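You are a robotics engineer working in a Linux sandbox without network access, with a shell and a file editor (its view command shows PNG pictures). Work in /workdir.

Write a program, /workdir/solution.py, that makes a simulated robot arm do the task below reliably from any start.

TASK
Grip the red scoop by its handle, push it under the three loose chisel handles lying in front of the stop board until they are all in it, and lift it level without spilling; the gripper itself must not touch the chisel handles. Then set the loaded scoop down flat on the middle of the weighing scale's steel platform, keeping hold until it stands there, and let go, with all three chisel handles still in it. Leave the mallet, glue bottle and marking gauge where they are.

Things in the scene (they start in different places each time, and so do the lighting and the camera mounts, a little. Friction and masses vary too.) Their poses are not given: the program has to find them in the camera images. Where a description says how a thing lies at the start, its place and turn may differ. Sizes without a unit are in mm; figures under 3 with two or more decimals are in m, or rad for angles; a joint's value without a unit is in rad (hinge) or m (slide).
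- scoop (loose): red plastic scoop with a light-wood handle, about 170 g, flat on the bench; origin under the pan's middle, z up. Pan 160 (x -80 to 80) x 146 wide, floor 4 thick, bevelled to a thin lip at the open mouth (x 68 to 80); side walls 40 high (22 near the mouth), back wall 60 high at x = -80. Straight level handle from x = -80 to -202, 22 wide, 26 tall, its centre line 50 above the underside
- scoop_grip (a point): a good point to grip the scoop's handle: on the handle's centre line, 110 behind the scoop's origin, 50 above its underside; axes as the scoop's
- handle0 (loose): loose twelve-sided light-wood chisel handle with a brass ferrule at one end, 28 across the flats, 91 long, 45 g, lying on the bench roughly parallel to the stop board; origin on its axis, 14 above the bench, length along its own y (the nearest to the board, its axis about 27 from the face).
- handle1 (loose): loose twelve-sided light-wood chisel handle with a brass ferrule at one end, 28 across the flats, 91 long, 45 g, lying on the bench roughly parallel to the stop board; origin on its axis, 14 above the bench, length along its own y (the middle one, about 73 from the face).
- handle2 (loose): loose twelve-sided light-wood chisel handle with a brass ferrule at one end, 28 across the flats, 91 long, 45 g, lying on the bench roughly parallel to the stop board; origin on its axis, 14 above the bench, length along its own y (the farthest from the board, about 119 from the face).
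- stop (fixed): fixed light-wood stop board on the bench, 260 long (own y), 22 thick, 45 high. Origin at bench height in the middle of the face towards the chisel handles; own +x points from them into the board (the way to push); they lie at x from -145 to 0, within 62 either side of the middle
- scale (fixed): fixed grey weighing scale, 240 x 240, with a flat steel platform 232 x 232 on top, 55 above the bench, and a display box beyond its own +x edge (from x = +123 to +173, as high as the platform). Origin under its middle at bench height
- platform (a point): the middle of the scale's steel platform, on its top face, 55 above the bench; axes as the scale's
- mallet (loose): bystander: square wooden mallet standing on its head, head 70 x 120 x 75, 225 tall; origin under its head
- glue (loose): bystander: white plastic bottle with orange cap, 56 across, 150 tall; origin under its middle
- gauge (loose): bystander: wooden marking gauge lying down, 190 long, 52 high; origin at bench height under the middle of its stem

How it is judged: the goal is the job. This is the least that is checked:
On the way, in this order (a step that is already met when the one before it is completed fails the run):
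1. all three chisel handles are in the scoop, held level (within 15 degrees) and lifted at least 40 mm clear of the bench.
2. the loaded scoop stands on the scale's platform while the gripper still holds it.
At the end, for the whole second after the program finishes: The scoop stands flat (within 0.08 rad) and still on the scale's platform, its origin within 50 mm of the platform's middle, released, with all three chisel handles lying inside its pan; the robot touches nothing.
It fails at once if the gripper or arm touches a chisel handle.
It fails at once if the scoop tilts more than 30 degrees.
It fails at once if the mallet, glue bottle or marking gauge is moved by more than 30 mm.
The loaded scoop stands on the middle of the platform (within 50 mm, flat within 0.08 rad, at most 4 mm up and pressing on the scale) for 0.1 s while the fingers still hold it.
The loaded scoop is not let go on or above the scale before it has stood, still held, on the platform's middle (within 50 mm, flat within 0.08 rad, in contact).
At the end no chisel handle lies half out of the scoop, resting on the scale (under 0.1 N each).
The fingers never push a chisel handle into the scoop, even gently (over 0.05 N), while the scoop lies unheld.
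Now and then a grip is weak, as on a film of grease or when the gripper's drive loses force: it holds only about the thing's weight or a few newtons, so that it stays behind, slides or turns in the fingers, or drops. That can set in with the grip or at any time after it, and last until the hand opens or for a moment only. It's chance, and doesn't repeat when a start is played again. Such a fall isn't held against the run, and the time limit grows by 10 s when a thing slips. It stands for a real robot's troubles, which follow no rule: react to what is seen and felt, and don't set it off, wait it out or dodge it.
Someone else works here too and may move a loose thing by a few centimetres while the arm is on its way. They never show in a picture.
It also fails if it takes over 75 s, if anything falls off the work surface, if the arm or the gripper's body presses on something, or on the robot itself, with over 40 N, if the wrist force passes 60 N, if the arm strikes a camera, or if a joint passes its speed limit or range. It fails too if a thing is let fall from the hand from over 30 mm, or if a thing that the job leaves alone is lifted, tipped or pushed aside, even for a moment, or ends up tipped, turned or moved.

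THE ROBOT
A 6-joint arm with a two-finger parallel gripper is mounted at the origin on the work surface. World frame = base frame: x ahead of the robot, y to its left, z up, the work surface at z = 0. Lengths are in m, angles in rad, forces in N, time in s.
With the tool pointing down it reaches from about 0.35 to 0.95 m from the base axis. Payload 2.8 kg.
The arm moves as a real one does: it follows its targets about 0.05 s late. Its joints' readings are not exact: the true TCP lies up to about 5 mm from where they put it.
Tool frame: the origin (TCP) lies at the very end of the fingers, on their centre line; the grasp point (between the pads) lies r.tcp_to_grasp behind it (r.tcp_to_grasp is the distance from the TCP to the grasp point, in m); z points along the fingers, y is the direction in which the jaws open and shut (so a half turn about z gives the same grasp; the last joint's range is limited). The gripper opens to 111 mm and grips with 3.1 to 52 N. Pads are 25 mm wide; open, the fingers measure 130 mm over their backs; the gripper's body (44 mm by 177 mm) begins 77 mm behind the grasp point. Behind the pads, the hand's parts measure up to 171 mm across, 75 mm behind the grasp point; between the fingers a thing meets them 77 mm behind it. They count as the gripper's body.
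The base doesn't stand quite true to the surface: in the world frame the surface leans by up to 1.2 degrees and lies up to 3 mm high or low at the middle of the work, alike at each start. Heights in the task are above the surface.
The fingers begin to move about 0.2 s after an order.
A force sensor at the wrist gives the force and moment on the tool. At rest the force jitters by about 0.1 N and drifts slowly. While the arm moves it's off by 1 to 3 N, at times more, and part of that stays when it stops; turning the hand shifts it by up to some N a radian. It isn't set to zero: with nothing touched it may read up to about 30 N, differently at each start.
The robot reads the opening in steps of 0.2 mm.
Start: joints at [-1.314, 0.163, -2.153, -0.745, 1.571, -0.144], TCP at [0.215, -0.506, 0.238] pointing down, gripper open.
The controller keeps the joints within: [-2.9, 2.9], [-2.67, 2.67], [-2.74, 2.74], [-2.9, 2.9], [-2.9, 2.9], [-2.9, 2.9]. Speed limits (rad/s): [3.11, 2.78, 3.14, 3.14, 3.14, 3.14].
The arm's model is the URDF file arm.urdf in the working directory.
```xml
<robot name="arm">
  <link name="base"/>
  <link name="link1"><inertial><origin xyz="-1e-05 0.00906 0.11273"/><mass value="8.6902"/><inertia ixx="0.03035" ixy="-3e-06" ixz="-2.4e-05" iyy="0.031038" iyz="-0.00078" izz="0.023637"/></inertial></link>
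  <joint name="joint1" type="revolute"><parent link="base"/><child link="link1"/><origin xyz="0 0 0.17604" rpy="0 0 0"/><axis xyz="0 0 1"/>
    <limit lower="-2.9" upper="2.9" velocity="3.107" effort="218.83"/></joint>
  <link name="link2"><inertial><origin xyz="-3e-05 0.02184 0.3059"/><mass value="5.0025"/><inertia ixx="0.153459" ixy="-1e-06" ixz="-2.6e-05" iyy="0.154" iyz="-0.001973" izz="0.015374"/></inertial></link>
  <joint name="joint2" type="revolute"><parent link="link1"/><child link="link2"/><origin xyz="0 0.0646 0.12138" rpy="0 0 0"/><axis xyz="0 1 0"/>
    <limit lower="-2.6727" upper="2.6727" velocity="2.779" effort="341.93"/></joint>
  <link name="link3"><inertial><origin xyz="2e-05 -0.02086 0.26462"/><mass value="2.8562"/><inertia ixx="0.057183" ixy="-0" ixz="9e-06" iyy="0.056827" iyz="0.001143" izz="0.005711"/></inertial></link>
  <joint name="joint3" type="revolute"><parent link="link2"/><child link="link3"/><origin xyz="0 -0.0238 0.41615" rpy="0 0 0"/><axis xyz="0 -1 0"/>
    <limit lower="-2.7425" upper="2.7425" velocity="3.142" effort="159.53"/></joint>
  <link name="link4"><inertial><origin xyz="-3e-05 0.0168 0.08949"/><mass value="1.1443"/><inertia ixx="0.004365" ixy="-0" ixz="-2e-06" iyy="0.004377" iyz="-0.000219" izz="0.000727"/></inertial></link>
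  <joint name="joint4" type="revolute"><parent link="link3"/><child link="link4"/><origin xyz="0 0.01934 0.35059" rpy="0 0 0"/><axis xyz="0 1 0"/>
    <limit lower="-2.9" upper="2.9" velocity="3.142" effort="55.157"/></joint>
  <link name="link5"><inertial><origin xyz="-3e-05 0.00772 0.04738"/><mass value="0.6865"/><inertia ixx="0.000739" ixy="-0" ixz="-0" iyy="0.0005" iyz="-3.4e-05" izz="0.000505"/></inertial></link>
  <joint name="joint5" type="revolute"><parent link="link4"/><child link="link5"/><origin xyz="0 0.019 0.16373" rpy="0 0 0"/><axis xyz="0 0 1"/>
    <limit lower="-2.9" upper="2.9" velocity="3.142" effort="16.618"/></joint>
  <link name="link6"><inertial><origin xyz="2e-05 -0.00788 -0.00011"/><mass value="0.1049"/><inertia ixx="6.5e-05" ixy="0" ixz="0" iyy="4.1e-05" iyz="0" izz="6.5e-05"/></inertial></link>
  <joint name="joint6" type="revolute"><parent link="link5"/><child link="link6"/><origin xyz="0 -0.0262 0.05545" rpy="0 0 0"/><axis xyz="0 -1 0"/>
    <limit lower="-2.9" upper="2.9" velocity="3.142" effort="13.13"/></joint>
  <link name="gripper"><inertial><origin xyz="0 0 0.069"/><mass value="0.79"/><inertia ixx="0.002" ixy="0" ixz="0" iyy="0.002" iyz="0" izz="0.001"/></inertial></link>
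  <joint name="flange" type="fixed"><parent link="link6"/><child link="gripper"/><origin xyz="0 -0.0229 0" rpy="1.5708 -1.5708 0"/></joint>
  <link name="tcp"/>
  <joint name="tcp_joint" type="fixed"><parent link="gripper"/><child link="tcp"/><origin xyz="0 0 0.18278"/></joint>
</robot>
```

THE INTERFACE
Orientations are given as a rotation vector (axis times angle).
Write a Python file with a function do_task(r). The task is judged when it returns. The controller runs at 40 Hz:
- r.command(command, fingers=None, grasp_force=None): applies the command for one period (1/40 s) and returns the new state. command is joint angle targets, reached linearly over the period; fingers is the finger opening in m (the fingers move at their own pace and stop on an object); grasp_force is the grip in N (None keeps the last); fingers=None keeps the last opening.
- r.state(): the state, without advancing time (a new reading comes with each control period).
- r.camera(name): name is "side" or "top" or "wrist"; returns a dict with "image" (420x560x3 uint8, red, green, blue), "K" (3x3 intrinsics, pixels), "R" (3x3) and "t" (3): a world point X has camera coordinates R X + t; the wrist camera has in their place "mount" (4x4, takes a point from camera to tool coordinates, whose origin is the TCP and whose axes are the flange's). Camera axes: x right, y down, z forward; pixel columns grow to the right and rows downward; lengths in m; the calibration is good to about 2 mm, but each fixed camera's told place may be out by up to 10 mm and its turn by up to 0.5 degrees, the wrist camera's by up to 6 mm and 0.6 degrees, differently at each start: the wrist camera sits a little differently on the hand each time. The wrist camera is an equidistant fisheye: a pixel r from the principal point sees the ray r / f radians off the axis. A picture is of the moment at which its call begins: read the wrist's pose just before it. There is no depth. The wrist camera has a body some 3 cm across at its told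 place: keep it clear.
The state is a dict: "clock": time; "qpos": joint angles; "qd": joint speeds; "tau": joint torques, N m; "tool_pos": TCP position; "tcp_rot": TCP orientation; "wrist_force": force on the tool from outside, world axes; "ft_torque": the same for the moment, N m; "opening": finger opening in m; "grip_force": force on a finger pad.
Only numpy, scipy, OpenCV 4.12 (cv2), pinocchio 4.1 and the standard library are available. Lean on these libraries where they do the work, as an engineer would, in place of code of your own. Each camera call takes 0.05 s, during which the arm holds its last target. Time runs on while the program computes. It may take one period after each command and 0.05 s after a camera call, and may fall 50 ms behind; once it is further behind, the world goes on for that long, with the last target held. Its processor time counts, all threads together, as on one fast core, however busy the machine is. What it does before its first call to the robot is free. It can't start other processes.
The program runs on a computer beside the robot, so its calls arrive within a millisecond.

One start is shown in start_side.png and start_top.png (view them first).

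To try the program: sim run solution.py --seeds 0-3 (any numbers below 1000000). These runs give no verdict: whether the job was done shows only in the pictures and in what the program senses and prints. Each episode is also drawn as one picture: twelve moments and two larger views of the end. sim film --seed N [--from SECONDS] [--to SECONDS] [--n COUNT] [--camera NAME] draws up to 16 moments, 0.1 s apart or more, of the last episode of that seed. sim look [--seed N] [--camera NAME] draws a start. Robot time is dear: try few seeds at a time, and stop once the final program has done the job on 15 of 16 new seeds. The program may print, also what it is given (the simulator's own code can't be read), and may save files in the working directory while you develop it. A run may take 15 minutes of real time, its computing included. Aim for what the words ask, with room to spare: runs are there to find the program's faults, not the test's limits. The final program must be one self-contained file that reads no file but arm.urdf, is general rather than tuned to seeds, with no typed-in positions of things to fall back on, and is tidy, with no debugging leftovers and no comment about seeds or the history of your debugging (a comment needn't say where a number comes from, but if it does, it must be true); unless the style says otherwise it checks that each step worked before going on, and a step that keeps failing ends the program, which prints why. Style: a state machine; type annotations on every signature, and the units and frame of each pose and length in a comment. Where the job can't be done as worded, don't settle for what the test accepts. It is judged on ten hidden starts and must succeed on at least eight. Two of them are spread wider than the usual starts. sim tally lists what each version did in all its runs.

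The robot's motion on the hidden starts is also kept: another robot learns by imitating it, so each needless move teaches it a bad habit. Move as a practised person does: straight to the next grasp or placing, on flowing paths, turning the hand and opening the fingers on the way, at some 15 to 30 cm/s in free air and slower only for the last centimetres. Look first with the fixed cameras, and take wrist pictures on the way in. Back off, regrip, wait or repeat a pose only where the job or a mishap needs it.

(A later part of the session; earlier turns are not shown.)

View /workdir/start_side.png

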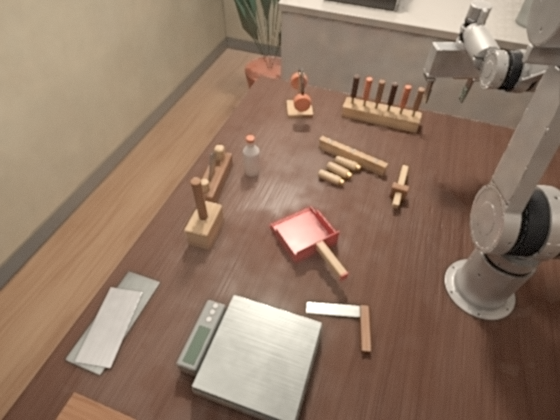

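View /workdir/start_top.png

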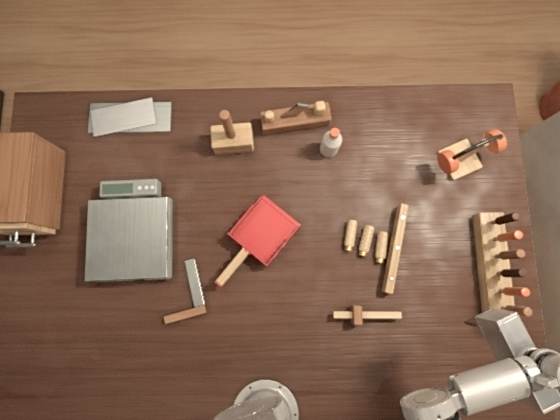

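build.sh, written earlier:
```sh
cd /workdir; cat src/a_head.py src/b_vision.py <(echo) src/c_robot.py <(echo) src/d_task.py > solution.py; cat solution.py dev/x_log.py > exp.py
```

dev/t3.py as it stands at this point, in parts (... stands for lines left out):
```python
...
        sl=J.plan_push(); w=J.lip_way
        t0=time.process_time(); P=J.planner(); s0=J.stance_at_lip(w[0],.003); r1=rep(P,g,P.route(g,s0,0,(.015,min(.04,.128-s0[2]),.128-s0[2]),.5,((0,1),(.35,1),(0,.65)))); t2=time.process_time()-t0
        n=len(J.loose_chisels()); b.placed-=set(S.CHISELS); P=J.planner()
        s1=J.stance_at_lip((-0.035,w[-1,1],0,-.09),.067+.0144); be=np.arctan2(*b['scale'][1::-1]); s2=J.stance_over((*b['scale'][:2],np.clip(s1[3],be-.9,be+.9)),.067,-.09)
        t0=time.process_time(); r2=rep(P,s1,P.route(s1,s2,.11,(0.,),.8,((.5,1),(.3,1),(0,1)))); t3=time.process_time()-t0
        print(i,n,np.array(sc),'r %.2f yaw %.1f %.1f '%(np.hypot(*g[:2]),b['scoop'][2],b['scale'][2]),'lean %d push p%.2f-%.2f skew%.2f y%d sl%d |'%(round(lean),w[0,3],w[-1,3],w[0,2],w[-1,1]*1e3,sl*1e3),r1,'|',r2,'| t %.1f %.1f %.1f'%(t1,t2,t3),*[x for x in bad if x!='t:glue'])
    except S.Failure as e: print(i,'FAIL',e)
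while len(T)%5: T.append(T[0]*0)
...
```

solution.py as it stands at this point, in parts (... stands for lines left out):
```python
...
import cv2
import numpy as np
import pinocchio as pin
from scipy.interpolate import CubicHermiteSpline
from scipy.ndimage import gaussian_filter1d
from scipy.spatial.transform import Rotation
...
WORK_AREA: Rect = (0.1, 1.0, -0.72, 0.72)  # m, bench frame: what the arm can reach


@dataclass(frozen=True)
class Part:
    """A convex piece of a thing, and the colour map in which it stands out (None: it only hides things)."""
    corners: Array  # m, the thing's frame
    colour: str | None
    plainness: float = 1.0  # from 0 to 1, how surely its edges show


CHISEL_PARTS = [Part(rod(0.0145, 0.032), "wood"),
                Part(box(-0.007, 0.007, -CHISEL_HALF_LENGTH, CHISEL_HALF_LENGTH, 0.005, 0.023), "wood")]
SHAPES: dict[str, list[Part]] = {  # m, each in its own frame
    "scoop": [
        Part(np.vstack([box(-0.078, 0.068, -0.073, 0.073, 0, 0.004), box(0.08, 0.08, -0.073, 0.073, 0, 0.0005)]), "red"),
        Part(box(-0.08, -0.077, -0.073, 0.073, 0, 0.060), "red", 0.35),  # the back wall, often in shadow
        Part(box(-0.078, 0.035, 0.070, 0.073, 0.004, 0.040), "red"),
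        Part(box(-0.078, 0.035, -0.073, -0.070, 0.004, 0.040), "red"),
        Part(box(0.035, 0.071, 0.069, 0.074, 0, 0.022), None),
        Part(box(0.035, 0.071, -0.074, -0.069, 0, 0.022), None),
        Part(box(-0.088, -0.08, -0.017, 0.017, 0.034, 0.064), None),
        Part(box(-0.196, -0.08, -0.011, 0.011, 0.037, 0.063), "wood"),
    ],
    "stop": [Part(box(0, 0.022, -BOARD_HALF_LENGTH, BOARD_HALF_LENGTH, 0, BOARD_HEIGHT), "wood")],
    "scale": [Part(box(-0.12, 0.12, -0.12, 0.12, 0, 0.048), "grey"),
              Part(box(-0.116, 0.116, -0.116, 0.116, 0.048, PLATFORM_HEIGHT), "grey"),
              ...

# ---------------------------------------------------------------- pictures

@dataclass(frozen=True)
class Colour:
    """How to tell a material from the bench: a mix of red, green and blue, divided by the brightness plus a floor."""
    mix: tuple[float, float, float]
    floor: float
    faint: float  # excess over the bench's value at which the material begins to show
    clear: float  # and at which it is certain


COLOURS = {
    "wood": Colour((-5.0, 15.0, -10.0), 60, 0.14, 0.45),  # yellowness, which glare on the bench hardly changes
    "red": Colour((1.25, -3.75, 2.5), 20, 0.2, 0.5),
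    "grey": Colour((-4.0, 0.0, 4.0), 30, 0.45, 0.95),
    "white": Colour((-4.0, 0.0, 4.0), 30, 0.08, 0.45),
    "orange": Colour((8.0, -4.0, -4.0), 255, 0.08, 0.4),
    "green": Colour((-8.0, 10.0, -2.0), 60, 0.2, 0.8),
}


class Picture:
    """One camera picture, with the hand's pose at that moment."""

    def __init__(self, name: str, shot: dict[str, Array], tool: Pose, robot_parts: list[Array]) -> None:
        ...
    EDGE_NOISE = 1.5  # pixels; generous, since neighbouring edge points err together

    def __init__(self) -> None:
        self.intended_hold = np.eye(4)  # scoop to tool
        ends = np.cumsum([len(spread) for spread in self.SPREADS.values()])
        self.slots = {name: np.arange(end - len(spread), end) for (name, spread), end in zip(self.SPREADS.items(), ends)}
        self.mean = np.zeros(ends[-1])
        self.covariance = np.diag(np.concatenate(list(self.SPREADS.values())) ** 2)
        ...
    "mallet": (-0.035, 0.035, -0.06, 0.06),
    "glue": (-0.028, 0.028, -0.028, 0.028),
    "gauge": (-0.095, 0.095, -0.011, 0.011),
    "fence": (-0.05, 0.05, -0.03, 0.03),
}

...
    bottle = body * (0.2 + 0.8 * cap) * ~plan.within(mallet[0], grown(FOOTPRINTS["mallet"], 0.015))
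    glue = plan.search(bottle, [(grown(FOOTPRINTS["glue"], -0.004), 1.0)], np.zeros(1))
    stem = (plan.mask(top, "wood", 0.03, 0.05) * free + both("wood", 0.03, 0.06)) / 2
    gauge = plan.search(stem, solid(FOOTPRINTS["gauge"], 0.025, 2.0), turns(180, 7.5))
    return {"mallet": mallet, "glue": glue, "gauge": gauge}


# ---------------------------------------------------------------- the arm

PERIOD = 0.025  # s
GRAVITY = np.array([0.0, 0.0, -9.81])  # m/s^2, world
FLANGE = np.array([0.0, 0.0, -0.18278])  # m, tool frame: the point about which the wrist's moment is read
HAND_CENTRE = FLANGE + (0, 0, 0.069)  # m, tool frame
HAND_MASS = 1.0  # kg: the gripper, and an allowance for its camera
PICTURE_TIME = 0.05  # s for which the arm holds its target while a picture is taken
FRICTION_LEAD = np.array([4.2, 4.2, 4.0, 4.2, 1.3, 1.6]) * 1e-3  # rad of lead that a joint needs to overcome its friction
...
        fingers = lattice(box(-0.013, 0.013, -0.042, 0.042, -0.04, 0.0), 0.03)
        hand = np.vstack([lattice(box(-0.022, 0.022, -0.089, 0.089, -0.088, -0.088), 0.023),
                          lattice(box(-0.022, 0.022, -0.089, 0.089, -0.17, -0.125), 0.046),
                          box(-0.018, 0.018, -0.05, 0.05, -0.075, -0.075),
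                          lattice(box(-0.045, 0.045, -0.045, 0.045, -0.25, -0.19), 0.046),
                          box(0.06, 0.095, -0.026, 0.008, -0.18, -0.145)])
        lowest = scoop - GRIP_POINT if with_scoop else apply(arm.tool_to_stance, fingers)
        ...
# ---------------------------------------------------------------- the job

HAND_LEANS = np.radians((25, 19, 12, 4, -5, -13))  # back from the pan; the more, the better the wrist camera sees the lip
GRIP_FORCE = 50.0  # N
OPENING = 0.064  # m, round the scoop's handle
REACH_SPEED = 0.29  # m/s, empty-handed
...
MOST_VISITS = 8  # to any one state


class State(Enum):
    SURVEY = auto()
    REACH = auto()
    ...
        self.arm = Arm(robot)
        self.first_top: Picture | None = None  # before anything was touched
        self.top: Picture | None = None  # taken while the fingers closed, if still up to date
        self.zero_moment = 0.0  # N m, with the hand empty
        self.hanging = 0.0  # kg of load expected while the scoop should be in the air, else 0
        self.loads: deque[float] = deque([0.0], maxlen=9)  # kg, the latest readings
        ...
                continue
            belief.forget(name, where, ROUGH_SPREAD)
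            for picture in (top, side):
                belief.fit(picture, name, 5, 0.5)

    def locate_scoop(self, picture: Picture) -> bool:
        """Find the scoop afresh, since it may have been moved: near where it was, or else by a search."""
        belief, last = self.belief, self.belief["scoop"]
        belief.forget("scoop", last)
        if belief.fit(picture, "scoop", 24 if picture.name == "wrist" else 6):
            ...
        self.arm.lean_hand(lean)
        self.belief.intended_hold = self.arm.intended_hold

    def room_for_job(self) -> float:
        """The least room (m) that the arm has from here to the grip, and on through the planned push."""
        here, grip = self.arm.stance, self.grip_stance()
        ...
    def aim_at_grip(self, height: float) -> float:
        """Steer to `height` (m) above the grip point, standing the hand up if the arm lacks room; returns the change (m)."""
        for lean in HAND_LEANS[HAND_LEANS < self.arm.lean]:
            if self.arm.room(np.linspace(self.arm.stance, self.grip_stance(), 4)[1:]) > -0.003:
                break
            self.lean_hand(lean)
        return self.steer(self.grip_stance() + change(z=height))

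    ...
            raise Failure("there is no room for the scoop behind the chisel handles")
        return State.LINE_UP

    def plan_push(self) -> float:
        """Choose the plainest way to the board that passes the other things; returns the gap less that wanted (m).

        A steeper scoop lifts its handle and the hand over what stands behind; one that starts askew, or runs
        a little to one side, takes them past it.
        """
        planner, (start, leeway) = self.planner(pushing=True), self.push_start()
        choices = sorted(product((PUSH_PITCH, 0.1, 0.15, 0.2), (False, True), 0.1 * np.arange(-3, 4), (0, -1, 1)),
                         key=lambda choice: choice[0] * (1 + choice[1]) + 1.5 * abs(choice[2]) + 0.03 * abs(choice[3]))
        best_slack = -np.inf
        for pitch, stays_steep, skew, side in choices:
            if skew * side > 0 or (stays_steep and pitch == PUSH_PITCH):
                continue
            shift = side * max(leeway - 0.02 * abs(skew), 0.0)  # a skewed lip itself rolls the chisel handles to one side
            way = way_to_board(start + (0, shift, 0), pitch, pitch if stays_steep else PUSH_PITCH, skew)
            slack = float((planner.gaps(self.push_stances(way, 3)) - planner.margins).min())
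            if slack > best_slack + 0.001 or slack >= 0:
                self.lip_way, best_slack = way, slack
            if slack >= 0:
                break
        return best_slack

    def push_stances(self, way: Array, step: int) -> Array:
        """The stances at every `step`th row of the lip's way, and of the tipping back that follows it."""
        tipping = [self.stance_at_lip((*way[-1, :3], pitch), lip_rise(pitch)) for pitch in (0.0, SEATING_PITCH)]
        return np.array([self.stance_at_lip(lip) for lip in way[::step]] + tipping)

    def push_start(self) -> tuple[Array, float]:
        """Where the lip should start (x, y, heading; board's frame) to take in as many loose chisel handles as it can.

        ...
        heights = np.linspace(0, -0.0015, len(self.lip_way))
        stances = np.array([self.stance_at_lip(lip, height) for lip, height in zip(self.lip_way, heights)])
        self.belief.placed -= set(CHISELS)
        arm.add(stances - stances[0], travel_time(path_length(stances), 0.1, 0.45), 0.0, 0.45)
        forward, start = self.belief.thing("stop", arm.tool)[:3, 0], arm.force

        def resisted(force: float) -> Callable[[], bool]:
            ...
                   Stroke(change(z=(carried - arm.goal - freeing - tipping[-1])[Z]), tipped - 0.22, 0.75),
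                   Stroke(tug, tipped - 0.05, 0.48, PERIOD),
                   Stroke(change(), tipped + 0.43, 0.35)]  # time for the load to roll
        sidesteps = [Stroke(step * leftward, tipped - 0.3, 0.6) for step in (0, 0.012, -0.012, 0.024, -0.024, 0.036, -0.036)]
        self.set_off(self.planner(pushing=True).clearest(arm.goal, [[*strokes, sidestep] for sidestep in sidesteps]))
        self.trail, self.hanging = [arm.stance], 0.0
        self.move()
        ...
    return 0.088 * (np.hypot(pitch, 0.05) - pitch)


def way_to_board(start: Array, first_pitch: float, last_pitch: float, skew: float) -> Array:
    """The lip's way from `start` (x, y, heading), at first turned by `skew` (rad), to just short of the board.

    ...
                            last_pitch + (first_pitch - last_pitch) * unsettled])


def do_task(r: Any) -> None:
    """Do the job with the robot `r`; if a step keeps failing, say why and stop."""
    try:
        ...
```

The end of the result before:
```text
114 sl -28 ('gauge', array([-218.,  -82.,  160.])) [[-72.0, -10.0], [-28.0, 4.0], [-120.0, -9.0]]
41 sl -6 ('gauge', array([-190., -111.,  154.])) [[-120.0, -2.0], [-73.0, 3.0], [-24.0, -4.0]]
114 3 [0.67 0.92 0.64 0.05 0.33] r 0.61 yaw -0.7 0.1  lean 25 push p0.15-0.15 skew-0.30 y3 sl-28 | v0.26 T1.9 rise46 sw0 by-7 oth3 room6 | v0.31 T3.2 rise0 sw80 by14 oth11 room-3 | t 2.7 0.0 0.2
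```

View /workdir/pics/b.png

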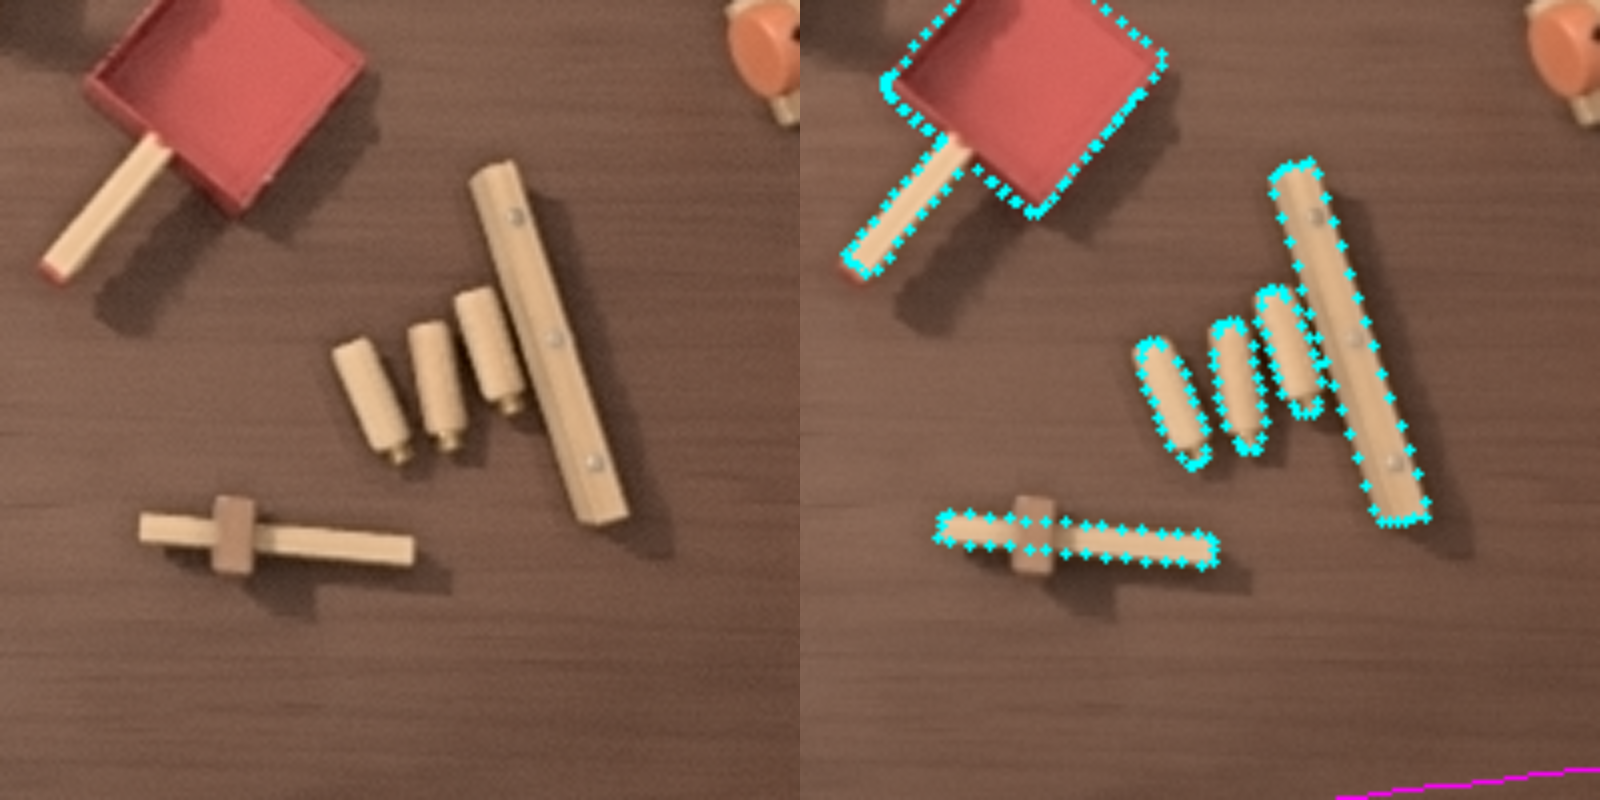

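```bash
cd /workdir && cp -r src src_v1 && cp solution.py dev/solution_v1.py && cat > dev/t9.py <<'E'
import sys; sys.path[:0]=['dev','.']
import numpy as np,pickle,cv2
import solution as S
class R:
    tcp_to_grasp=.0115
    def __init__(s,d): s.d=d
    def state(s): return s.d['state']
    def camera(s,n): return s.d[n]
S.Job.choose_lean=lambda s:None
T=[];o=[];ims=[]
for i in list(range(72))+[100,114]:
    J=S.Job(R(pickle.load(open(f'data/s{i}.pkl','rb')))); J.survey(); b=J.belief; top=J.first_top
    P=S.Plan(b,(-.12,.12,-.05,.05),.002,b.thing('gauge',top.tool))
    w=P.mask(top,'wood',.045)
    a=[P.share(w,np.zeros(3),(x-.008,x+.008,-.008,.008)) for x in(.031,-.031)]
    v=np.divide(*P.lay(top,'wood',.045)); c=[v[P.within(np.zeros(3),(x-.008,x+.008,-.008,.008))].mean() for x in(.031,-.031)]
    im=cv2.remap(top.image,top.project(P._points(top,.045)).astype(np.float32),None,cv2.INTER_CUBIC)[...,::-1]
    if c[1]<c[0]: im=im[::-1,::-1]
    ims.append(im); T.append(cv2.resize(im,None,fx=1.5,fy=1.5)); o.append('%d:%.2f/%.2f(%.2f)'%(i,*sorted(a),abs(c[0]-c[1])))
print(*o)
while len(T)%8: T.append(T[0]*0)
g=np.vstack([np.hstack(T[k:k+8]) for k in range(0,len(T),8)])
m=cv2.resize(np.mean(ims,0).astype(np.uint8),(1200,500),interpolation=cv2.INTER_CUBIC)
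for x in range(0,1200,50): cv2.line(m,(x,0),(x,15),(0,255,0))
for y in range(0,500,50): cv2.line(m,(0,y),(15,y),(0,255,0))
cv2.imwrite('pics/b.png',np.vstack([g,np.pad(m,((0,0),(0,g.shape[1]-1200),(0,0)))]))
E
OMP_NUM_THREADS=1 python dev/t9.py
```

View /workdir/pics/b.png

```text
0:0.33/1.00(0.57) 1:0.02/1.00(0.53) 2:0.81/1.00(0.27) 3:0.60/1.00(0.36) 4:0.37/1.00(0.30) 5:0.44/1.00(0.40) 6:0.53/1.00(0.35) 7:0.60/1.00(0.42) 8:0.96/1.00(0.90) 9:0.90/1.00(0.30) 10:0.60/1.00(0.33) 11:0.91/1.00(0.84) 12:0.04/0.94(0.31) 13:0.59/1.00(0.37) 14:0.13/1.00(0.32) 15:0.54/1.00(0.33) 16:0.45/1.00(0.35) 17:0.53/1.00(0.29) 18:0.92/1.00(0.58) 19:0.62/1.00(0.29) 20:0.00/1.00(0.50) 21:0.46/1.00(0.26) 22:0.10/1.00(0.48) 23:0.68/1.00(0.42) 24:1.00/1.00(0.36) 25:0.49/1.00(0.49) 26:0.88/1.00(0.20) 27:0.36/1.00(0.45) 28:0.69/1.00(0.32) 29:0.73/0.99(0.14) 30:0.60/1.00(0.44) 31:0.20/1.00(0.59) 32:0.35/1.00(0.37) 33:0.47/1.00(0.31) 34:0.52/1.00(0.41) 35:0.51/1.00(0.32) 36:0.89/1.00(0.33) 37:1.00/1.00(0.28) 38:0.13/1.00(0.45) 39:0.69/1.00(0.27) 40:0.01/1.00(0.68) 41:0.00/1.00(0.56) 42:0.81/0.97(0.31) 43:0.27/1.00(0.36) 44:0.87/1.00(0.23) 45:0.41/1.00(0.63) 46:0.71/1.00(0.80) 47:0.09/1.00(0.41) 48:0.15/1.00(0.56) 49:0.84/1.00(0.29) 50:0.76/1.00(0.29) 51:0.05/1.00(0.58) 52:0.46/1.00(0.29) 53:0.03/1.00(0.42) 54:0.21/1.00(0.73) 55:0.02/1.00(0.46) 56:0.47/0.96(0.17) 57:0.60/1.00(0.33) 58:0.17/1.00(0.65) 59:0.46/1.00(0.51) 60:0.50/1.00(0.60) 61:0.17/1.00(0.61) 62:0.39/1.00(0.33) 63:0.37/1.00(0.36) 64:0.35/1.00(0.36) 65:1.00/1.00(0.10) 66:0.75/1.00(0.91) 67:0.77/1.00(0.23) 68:0.09/0.90(0.25) 69:0.61/1.00(0.21) 70:0.45/0.97(0.39) 71:0.12/0.96(0.31) 100:0.75/1.00(0.36) 114:0.67/1.00(0.43)
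```

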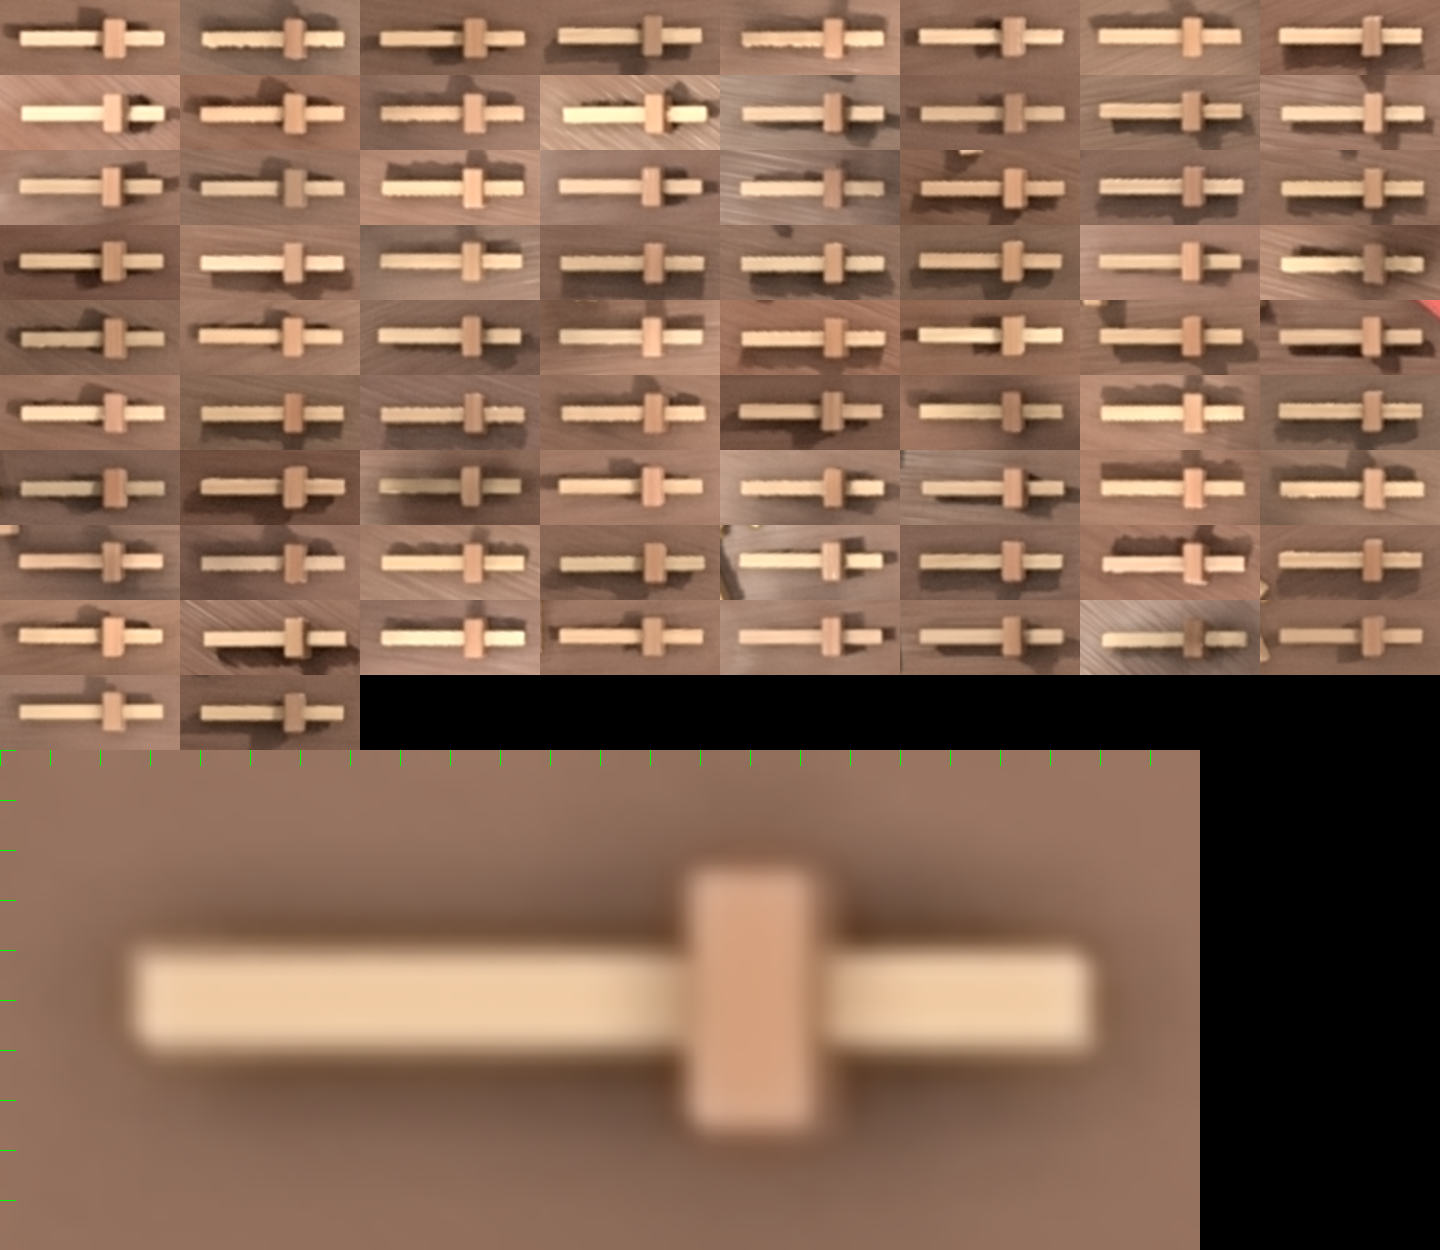

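```bash
cd /workdir && grep -n "GRIP_POINT\|lean\b\|lean_hand\|HAND_LEANS" src/*.py | grep -v '"""'; cat dev/ed.py dev/cnt.py
```

```text
src/b_vision.py:6:GRIP_POINT = (-0.110, 0.0, 0.050)
src/b_vision.py:14:WORK_MIDDLE = (0.55, 0.0, 0.0)  # m, world: the point about which the bench's lean is expressed
src/b_vision.py:240:        return self.intended_hold @ pose(GRIP_POINT + shift, turn) @ pose(np.negative(GRIP_POINT))
src/b_vision.py:471:    wood = plan.mask(picture, "wood", GRIP_POINT[2])
src/c_robot.py:92:        self.lean = 0.0  # rad
src/c_robot.py:93:        self.upright = pose(rotvec=(np.pi, 0, 0)) @ pose((0, 0, robot.tcp_to_grasp))  # tool to stance frame, without lean
src/c_robot.py:96:    def lean_hand(self, lean: float) -> None:
src/c_robot.py:99:        self.lean = lean
src/c_robot.py:105:        return pose(rotvec=(0, -self.lean, 0)) @ self.upright
src/c_robot.py:110:        return inv(self.tool_to_stance) @ pose(np.negative(GRIP_POINT))
src/c_robot.py:288:        lowest = scoop - GRIP_POINT if with_scoop else apply(arm.tool_to_stance, fingers)
src/d_task.py:3:HAND_LEANS = np.radians((25, 19, 12, 4, -5, -13))  # back from the pan; the more, the better the wrist camera sees the lip
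src/d_task.py:250:        self.choose_lean()
src/d_task.py:253:    def choose_lean(self) -> None:
src/d_task.py:255:        best, best_slack = HAND_LEANS[0], -np.inf
src/d_task.py:256:        for lean in HAND_LEANS:
src/d_task.py:257:            self.lean_hand(lean)
src/d_task.py:260:                best, best_slack = lean, slack
src/d_task.py:263:        self.lean_hand(best)
src/d_task.py:265:    def lean_hand(self, lean: float) -> None:
src/d_task.py:267:        self.arm.lean_hand(lean)
src/d_task.py:279:        for lean in HAND_LEANS[HAND_LEANS < self.arm.lean]:
src/d_task.py:282:            self.lean_hand(lean)
src/d_task.py:508:        self.set_off(self.planner().route(arm.goal + easing, goal, -GRIP_POINT[0], (0.0,), 0.8, ((0.5, 1), (0.3, 1), (0, 1))))
src/d_task.py:550:            lever = (LIP_X if pitch > 0 else -LIP_X) - GRIP_POINT[0]  # m from the fingers to whichever end is down
def edit(f,*pairs):
    p=f'/workdir/src/{f}.py'; s=open(p).read()
    for a,b in pairs:
        if isinstance(a,tuple):
            i=s.index(a[0]); j=s.index(a[1],i); s=s[:i]+b+s[j:]
        else:
            assert a in s,a
            s=s.replace(a,b)
    open(p,'w').write(s)
import sys,glob; sys.path.insert(0,'dev')
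import show,numpy as np,re
S=show.S
src=open('src/b_vision.py').read(); i=src.index('def measure_load'); j=src.index('def search_bystanders')
exec(src[i:j].replace('return count,','return shown,'),S.__dict__)
for f in sorted(glob.glob('data/e_*'))[-int(sys.argv[1]):]:
    log,p=show.load(f); print(f[-8:],*['%s %.2f'%(a[0][:3],S.measure_load(a[3],a[1])[0]) for a in p if a[1].name=='wrist' and a[0] in('lift','set_down','release')])
```

```bash
cd /workdir && python - <<'E'
import sys
sys.path.insert(0,'dev')
from ed import edit
edit('b_vision',
('''        self.intended_hold = np.eye(4)  # scoop to tool
''','''        self.intended_hold = np.eye(4)  # scoop to tool
        self.grip_point = np.array(GRIP_POINT)  # m, scoop frame
'''),
('pose(GRIP_POINT + shift, turn) @ pose(np.negative(GRIP_POINT))','pose(self.grip_point + shift, turn) @ pose(-self.grip_point)'),
('"fence": (-0.05, 0.05, -0.03, 0.03)','"fence": (0.015, 0.045, -0.028, 0.028)'),
('''    gauge = plan.search(stem, solid(FOOTPRINTS["gauge"], 0.025, 2.0), turns(180, 7.5))
    return {"mallet": mallet, "glue": glue, "gauge": gauge}''',
'''    gauge = plan.search(stem, solid(FOOTPRINTS["gauge"], 0.025, 2.0), turns(180, 7.5))
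    return {"mallet": mallet, "glue": glue, "gauge": gauge}


def orient_gauge(belief: Belief, top: Picture) -> None:
    """Turn the believed gauge end for end if its fence, which is less yellow than the stem, lies on the other half."""
    plan = Plan(belief, FOOTPRINTS["gauge"], 0.002, belief.thing("gauge", top.tool))
    yellow = np.divide(*plan.lay(top, "wood", 0.045))
    here, opposite = (plan.share(yellow, np.array([0, 0, yaw]), (0.023, 0.039, -0.008, 0.008)) for yaw in (0, np.pi))
    if opposite < here:
        belief.mean[belief.slots["gauge"]] += (0, 0, np.pi)'''))
edit('c_robot',
('''        self.lean = 0.0  # rad
''','''        self.lean = 0.0  # rad
        self.grip_point = np.array(GRIP_POINT)  # m, scoop frame
'''),
('pose(np.negative(GRIP_POINT))','pose(-self.grip_point)'),
('scoop - GRIP_POINT if','scoop - arm.grip_point if'),
('''                          box(-0.018, 0.018, -0.05, 0.05, -0.075, -0.075),
''','''                          box(-0.018, 0.018, -0.05, 0.05, -0.075, -0.075), box(-0.016, 0.016, -0.035, 0.035, -0.045, -0.045),
'''))
edit('d_task',
('''GRIP_FORCE = 50.0''','''# Ways to hold the scoop, in order of preference: the hand's lean (rad), and how far (m) behind the grip point to grip.
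# The last ones keep the hand short of something tall that stands beside the push.
HOLDS = [*product(HAND_LEANS, [0.0]), *product(np.radians((25, 33)), (0.025, 0.05))]
GRIP_FORCE = 50.0'''),
('''        self.zero_moment = 0.0''','''        self.least_room = 0.0  # m: the room that the arm must make do with at the grip
        self.zero_moment = 0.0'''),
('''                belief.fit(picture, name, 5, 0.5)

    def locate_scoop''','''                belief.fit(picture, name, 5, 0.5)
            if name == "gauge":
                orient_gauge(belief, top)

    def locate_scoop'''),
('self.choose_lean()','self.choose_hold()'),
(('    def choose_lean','    def room_for_job'),'''    def choose_hold(self) -> None:
        """Choose the first way of holding the scoop that the arm's room and the things beside the push allow."""
        best, best_slack = HOLDS[0], -np.inf
        for hold in HOLDS:
            self.intend_hold(*hold)
            gap, room = self.plan_push(), min(self.room_for_job(), 0.0)
            if min(gap, room / 2) > best_slack + 0.001:
                best, best_slack, self.least_room = hold, min(gap, room / 2), room
            if best_slack > -0.002:
                break
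        self.intend_hold(*best)

    def intend_hold(self, lean: float, setback: float) -> None:
        """Have the hand lean back from the pan by `lean` (rad), and grip `setback` (m) behind the grip point."""
        self.arm.lean_hand(lean)
        self.arm.grip_point = self.belief.grip_point = np.subtract(GRIP_POINT, (setback, 0, 0))
        self.belief.intended_hold = self.arm.intended_hold

'''),
('''4)[1:]) > -0.003:
                break
            self.lean_hand(lean)''','''4)[1:]) > self.least_room - 0.003:
                break
            self.intend_hold(lean, GRIP_POINT[0] - self.arm.grip_point[0])'''),
(('    def plan_push','    def push_start'),'''    def plan_push(self) -> float:
        """Choose the plainest way to the board that passes the other things; returns the gap less that wanted (m).

        A steeper scoop lifts its handle and the hand over what stands behind; one that runs in at a slant, or
        a little to one side, takes them past it.
        """
        planner, (start, leeway) = self.planner(pushing=True), self.push_start()
        best_slack = -np.inf
        for style in PUSH_STYLES:
            way = way_to_board(start + (0, style.side * leeway, 0), style)
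            if (planner.gaps(self.stance_at_lip(way[0])[None]) - planner.margins).min() < best_slack:
                continue
            slack = float((planner.gaps(self.push_stances(way, 3)) - planner.margins).min())
            if slack > best_slack + 0.001 or slack >= 0:
                self.lip_way, best_slack = way, slack
            if slack >= 0:
                break
        return best_slack

    def push_stances(self, way: Array, step: int) -> Array:
        """The stances at every `step`th row of the lip's way, and of the tipping back that follows it."""
        x, y, heading, _ = way[-1]
        sidestep = -0.08 * (way[0, 2] - way[-1, 2])  # m, away from whatever the slant avoids
        tipping = [self.stance_at_lip((x, y + share * sidestep, heading, pitch), lip_rise(pitch))
                   for share, pitch in ((0.1, 0.0), (1.0, SEATING_PITCH))]
        return np.array([self.stance_at_lip(lip) for lip in way[::step]] + tipping)

'''),
('''        arm.add(stances - stances[0], travel_time(path_length(stances), 0.1, 0.45), 0.0, 0.45)
''','''        lengths = np.r_[0, np.linalg.norm(np.diff(stances[:, :3], axis=0), axis=1).cumsum()]  # m along the hand's path
        evenly = make_interp_spline(lengths + 1e-9 * np.arange(len(lengths)), stances, 1)(np.linspace(0, lengths[-1], 60))
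        arm.add(evenly - evenly[0], travel_time(lengths[-1], 0.1, 0.45), 0.0, 0.45)
'''),
('''        sidesteps = [Stroke(step * leftward, tipped - 0.3, 0.6) for step in (0, 0.012, -0.012, 0.024, -0.024, 0.036, -0.036)]
''','''        sidesteps = [Stroke(side * step * leftward, 0.05, tipped + 0.15) for step in np.arange(7) * 0.012 for side in (1, -1)]
'''),
('goal, -GRIP_POINT[0], (0.0,), 0.8, ((0.5, 1), (0.3, 1), (0, 1))))','goal, -arm.grip_point[0], (0.0,), 0.8, ((0.5, 1), (0.3, 1), (0, 1))))'),
('-LIP_X) - GRIP_POINT[0]','-LIP_X) - arm.grip_point[0]'),
('''class State(Enum):''','''@dataclass(frozen=True)
class PushStyle:
    """How the scoop runs up to the board."""
    pitch: float  # rad, mouth down, at the start
    stays_steep: bool  # or else it flattens to PUSH_PITCH on the way
    skew: float  # rad, by which it runs in at a slant
    squares_late: bool  # only as the lip's leading corner comes to the board
    side: int  # 1, 0 or -1: it keeps as far left as it may, to the middle, or as far right

    @property
    def awkwardness(self) -> float:
        """The more, the less it is liked."""
        return self.pitch * (1 + self.stays_steep) + abs(self.skew) * (1.5 + self.squares_late) + 0.03 * abs(self.side)


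PUSH_STYLES = sorted((PushStyle(*slope, *slant, side) for slope, slant, side in product(
    [(PUSH_PITCH, False), *product((0.1, 0.15, 0.2), (False, True))],
    [*product(0.1 * np.arange(-4, 5), [False]), *product((-0.5, -0.4, -0.3, -0.2, 0.2, 0.3, 0.4, 0.5), [True])],
    (0, -1, 1)) if slant[0] * side <= 0), key=lambda style: style.awkwardness)


class State(Enum):'''),
(('def way_to_board','def do_task'),'''def way_to_board(start: Array, style: PushStyle) -> Array:
    """The lip's way from behind the chisel handles to just short of the board, which it meets squarely.

    `start` is where it would begin without a slant. Rows of x, y (m), heading and pitch (rad) in the board's frame.
    """
    slant, side = abs(style.skew), np.sign(style.skew)
    inner = PAN_HALF_WIDTH - 0.003  # m from the pan's middle line to the inside of a wall
    # At a slant the lip's leading half meets the hindmost chisel handle first; the trailing wall passes its end later.
    passing_x = start[0] + RUN_UP + CHISEL_RADIUS + inner * np.sin(slant)
    run_in = RUN_UP + CHISEL_RADIUS * np.cos(slant) + (inner + CHISEL_HALF_LENGTH) * np.sin(slant)
    x = np.linspace(min(passing_x - run_in * np.cos(slant), -0.006), -0.004, 40)
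    straight_x = max(x[0] + 0.001, -0.11)  # a way from afar curves until here
    end_y = np.clip(start[1], -0.085, 0.085) if start[0] < -0.2 else start[1]
    curve = CubicHermiteSpline([x[0], straight_x], [start[1], end_y], [np.tan(start[2]) if x[0] < -0.13 else 0.0, 0.0])
    along = np.minimum(x, straight_x)
    settled_x = max(x[0] + 0.001, -0.04)  # by here it has its last pitch
    unsettled = 0.5 + 0.5 * np.cos(np.interp(x, (max(x[0], min(-0.15, x[0] / 2)), settled_x), (0, np.pi)))
    skew = slant * (np.tanh((x[-1] - x) / (inner * slant)) if style.squares_late else unsettled)
    drift = inner * (1 - np.cos(skew)) + 0.025 * skew  # a skewed lip rolls the chisel handles towards the trailing wall
    diagonal = inner * (1 - np.cos(slant)) + np.tan(slant) * (x - passing_x)
    aside = side * gaussian_filter1d(np.minimum(drift, diagonal), 1.0, mode="nearest")
    last_pitch = style.pitch if style.stays_steep else PUSH_PITCH
    return np.column_stack([x, curve(along) + aside, np.arctan(curve(along, 1)) + side * skew,
                            last_pitch + (style.pitch - last_pitch) * unsettled])


'''))
edit('a_head',('import CubicHermiteSpline','import CubicHermiteSpline, make_interp_spline'))
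E
bash dev/build.sh
python - <<'E'
s=open('/workdir/dev/t3.py').read()
s=s.replace("'lean %d push","'grip %d lr %d '%(J.arm.grip_point[0]*1e3,J.least_room*1e3),'late' if abs(w[-5,2])>.05 else '','lean %d push")
s=s.replace("(-0.035,w[-1,1],0,-.09)","(-0.035,w[-1,1]-.12*w[0,2],0,-.09)")
open('/workdir/dev/t3.py','w').write(s)
E
OMP_NUM_THREADS=1 python dev/t3.py "[0,4,7,8,16,22,24,26,28,31,33,39,41,55,64,71,100,114]"
```

```text
0 3 [0.78 0.92 0.64 0.16 0.17] r 0.55 yaw -0.7 0.2  grip -110 lr 0   lean 25 push p0.04-0.04 skew0.20 y-7 sl4 | v0.31 T1.6 rise25 sw50 by25 oth15 room51 | v0.32 T3.3 rise0 sw0 by28 oth12 room82 | t 1.0 0.1 0.0
4 3 [0.85 0.93 0.69 0.09 0.21] r 0.51 yaw -0.5 0.1  grip -110 lr 0   lean 25 push p0.20-0.04 skew0.10 y4 sl4 | v0.20 T2.0 rise81 sw0 by18 oth13 room40 | v0.30 T3.0 rise0 sw50 by40 oth12 room93 | t 0.8 0.1 0.1
7 3 [0.82 0.87 0.66 0.18 0.34] r 0.60 yaw -0.2 0.0  grip -110 lr 0   lean 25 push p0.04-0.04 skew0.10 y-10 sl0 | v0.22 T2.4 rise25 sw0 by27 oth14 room36 | v0.31 T3.5 rise0 sw50 by26 oth11 room107 | t 0.9 0.0 0.1
8 3 [0.68 0.4  0.71 0.13 0.25] r 0.44 yaw -0.5 0.1  grip -110 lr 0   lean 12 push p0.04-0.04 skew0.00 y-3 sl40 | v0.10 T1.6 rise25 sw24 by74 oth13 room-5 | v0.26 T2.8 rise0 sw0 by77 oth11 room27 | t 0.8 0.0 0.0 s:gauge
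16 3 [0.68 0.92 0.63 0.16 0.39] r 0.45 yaw -0.8 0.2  grip -110 lr -3   lean 25 push p0.10-0.04 skew0.00 y-10 sl1 | v0.30 T1.8 rise36 sw24 by14 oth8 room1 | v0.28 T3.3 rise0 sw24 by26 oth12 room98 | t 0.8 0.0 0.1
22 3 [0.69 0.83 0.58 0.08 0.31] r 0.52 yaw -0.3 0.2  grip -110 lr 0   lean 4 push p0.04-0.04 skew0.00 y4 sl44 | v0.22 T1.4 rise25 sw25 by57 oth13 room1 | v0.26 T3.0 rise2 sw0 by60 oth12 room37 | t 0.8 0.0 0.0
24 3 [0.64 0.89 0.61 0.08 0.34] r 0.42 yaw -0.9 0.2  grip -135 lr -15  late lean 25 push p0.20-0.20 skew0.50 y-9 sl-5 | v0.38 T2.0 rise59 sw120 by24 oth13 room-17 | v0.28 T2.8 rise0 sw0 by52 oth12 room127 | t 7.4 1.3 0.0
26 3 [0.7  0.87 0.68 0.07 0.28] r 0.41 yaw -0.3 0.4  grip -110 lr 0   lean 5 push p0.04-0.04 skew0.00 y-1 sl21 | v0.22 T1.9 rise25 sw0 by44 oth12 room9 | v0.28 T3.1 rise0 sw0 by27 oth12 room168 | t 1.5 0.0 0.0
28 3 [0.69 0.48 0.68 0.06 0.26] r 0.54 yaw -1.0 0.3  grip -110 lr 0  late lean 25 push p0.04-0.04 skew0.50 y-12 sl0 | v0.26 T1.8 rise26 sw0 by41 oth14 room99 | v0.29 T3.5 rise0 sw0 by37 oth12 room90 | t 1.7 0.0 0.0
31 3 [0.69 0.9  0.71 0.2  0.33] r 0.43 yaw -0.3 0.2  grip -110 lr 0   lean 4 push p0.04-0.04 skew0.00 y-5 sl32 | v0.20 T1.8 rise26 sw0 by51 oth10 room1 | v0.28 T3.4 rise0 sw0 by56 oth11 room165 | t 0.7 0.0 0.0
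33 3 [0.68 0.9  0.64 0.09 0.24] r 0.61 yaw -0.6 0.1  grip -110 lr 0  late lean 25 push p0.04-0.04 skew0.20 y-17 sl1 | v0.26 T1.9 rise25 sw0 by29 oth19 room57 | v0.31 T3.7 rise1 sw0 by32 oth12 room111 | t 1.0 0.0 0.0
39 3 [0.68 0.86 0.65 0.17 0.28] r 0.43 yaw -0.9 0.2  grip -110 lr -2   lean 12 push p0.04-0.04 skew0.00 y0 sl7 | v0.28 T1.9 rise23 sw24 by22 oth12 room-5 | v0.29 T3.4 rise0 sw80 by32 oth12 room171 | t 0.8 0.0 0.2 s:mallet
41 3 [0.73 0.56 0.55 0.05 0.27] r 0.53 yaw -0.9 0.1  grip -110 lr 0  late lean 25 push p0.04-0.04 skew-0.20 y15 sl15 | v0.26 T1.5 rise27 sw0 by28 oth19 room37 | v0.26 T3.7 rise0 sw0 by40 oth12 room22 | t 0.9 0.0 0.0
55 3 [0.68 0.89 0.65 0.05 0.23] r 0.51 yaw -0.7 0.0  grip -135 lr 0  late lean 33 push p0.04-0.04 skew0.40 y-11 sl0 | v0.26 T1.8 rise25 sw0 by18 oth22 room32 | v0.29 T2.7 rise1 sw0 by26 oth12 room102 | t 6.3 0.0 0.0
64 3 [0.66 0.93 0.73 0.19 0.23] r 0.44 yaw -0.5 0.0  grip -110 lr 0   lean 19 push p0.04-0.04 skew0.00 y-10 sl74 | v0.26 T1.5 rise25 sw0 by88 oth13 room-2 | v0.26 T3.5 rise0 sw0 by76 oth11 room117 | t 0.8 0.0 0.0
71 3 [0.73 0.84 0.61 0.04 0.29] r 0.44 yaw -0.9 0.2  grip -110 lr -2   lean 19 push p0.04-0.04 skew0.00 y-3 sl10 | v0.20 T1.6 rise25 sw24 by54 oth10 room-5 | v0.28 T3.1 rise0 sw0 by47 oth12 room99 | t 0.8 0.0 0.0
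100 3 [0.66 0.87 0.65 0.1  0.29] r 0.43 yaw -0.6 0.1  grip -135 lr -11  late lean 33 push p0.20-0.20 skew0.40 y-16 sl-4 | v0.26 T1.9 rise60 sw0 by10 oth21 room-7 | v0.29 T3.0 rise0 sw0 by25 oth12 room98 | t 6.9 0.0 0.1
114 3 [0.67 0.92 0.64 0.05 0.33] r 0.61 yaw -0.7 0.1  grip -110 lr 0  late lean 25 push p0.04-0.04 skew-0.30 y9 sl1 | v0.27 T1.5 rise26 sw25 by14 oth9 room44 | v0.24 T3.1 rise0 sw0 by27 oth11 room19 | t 1.3 0.0 0.0
```

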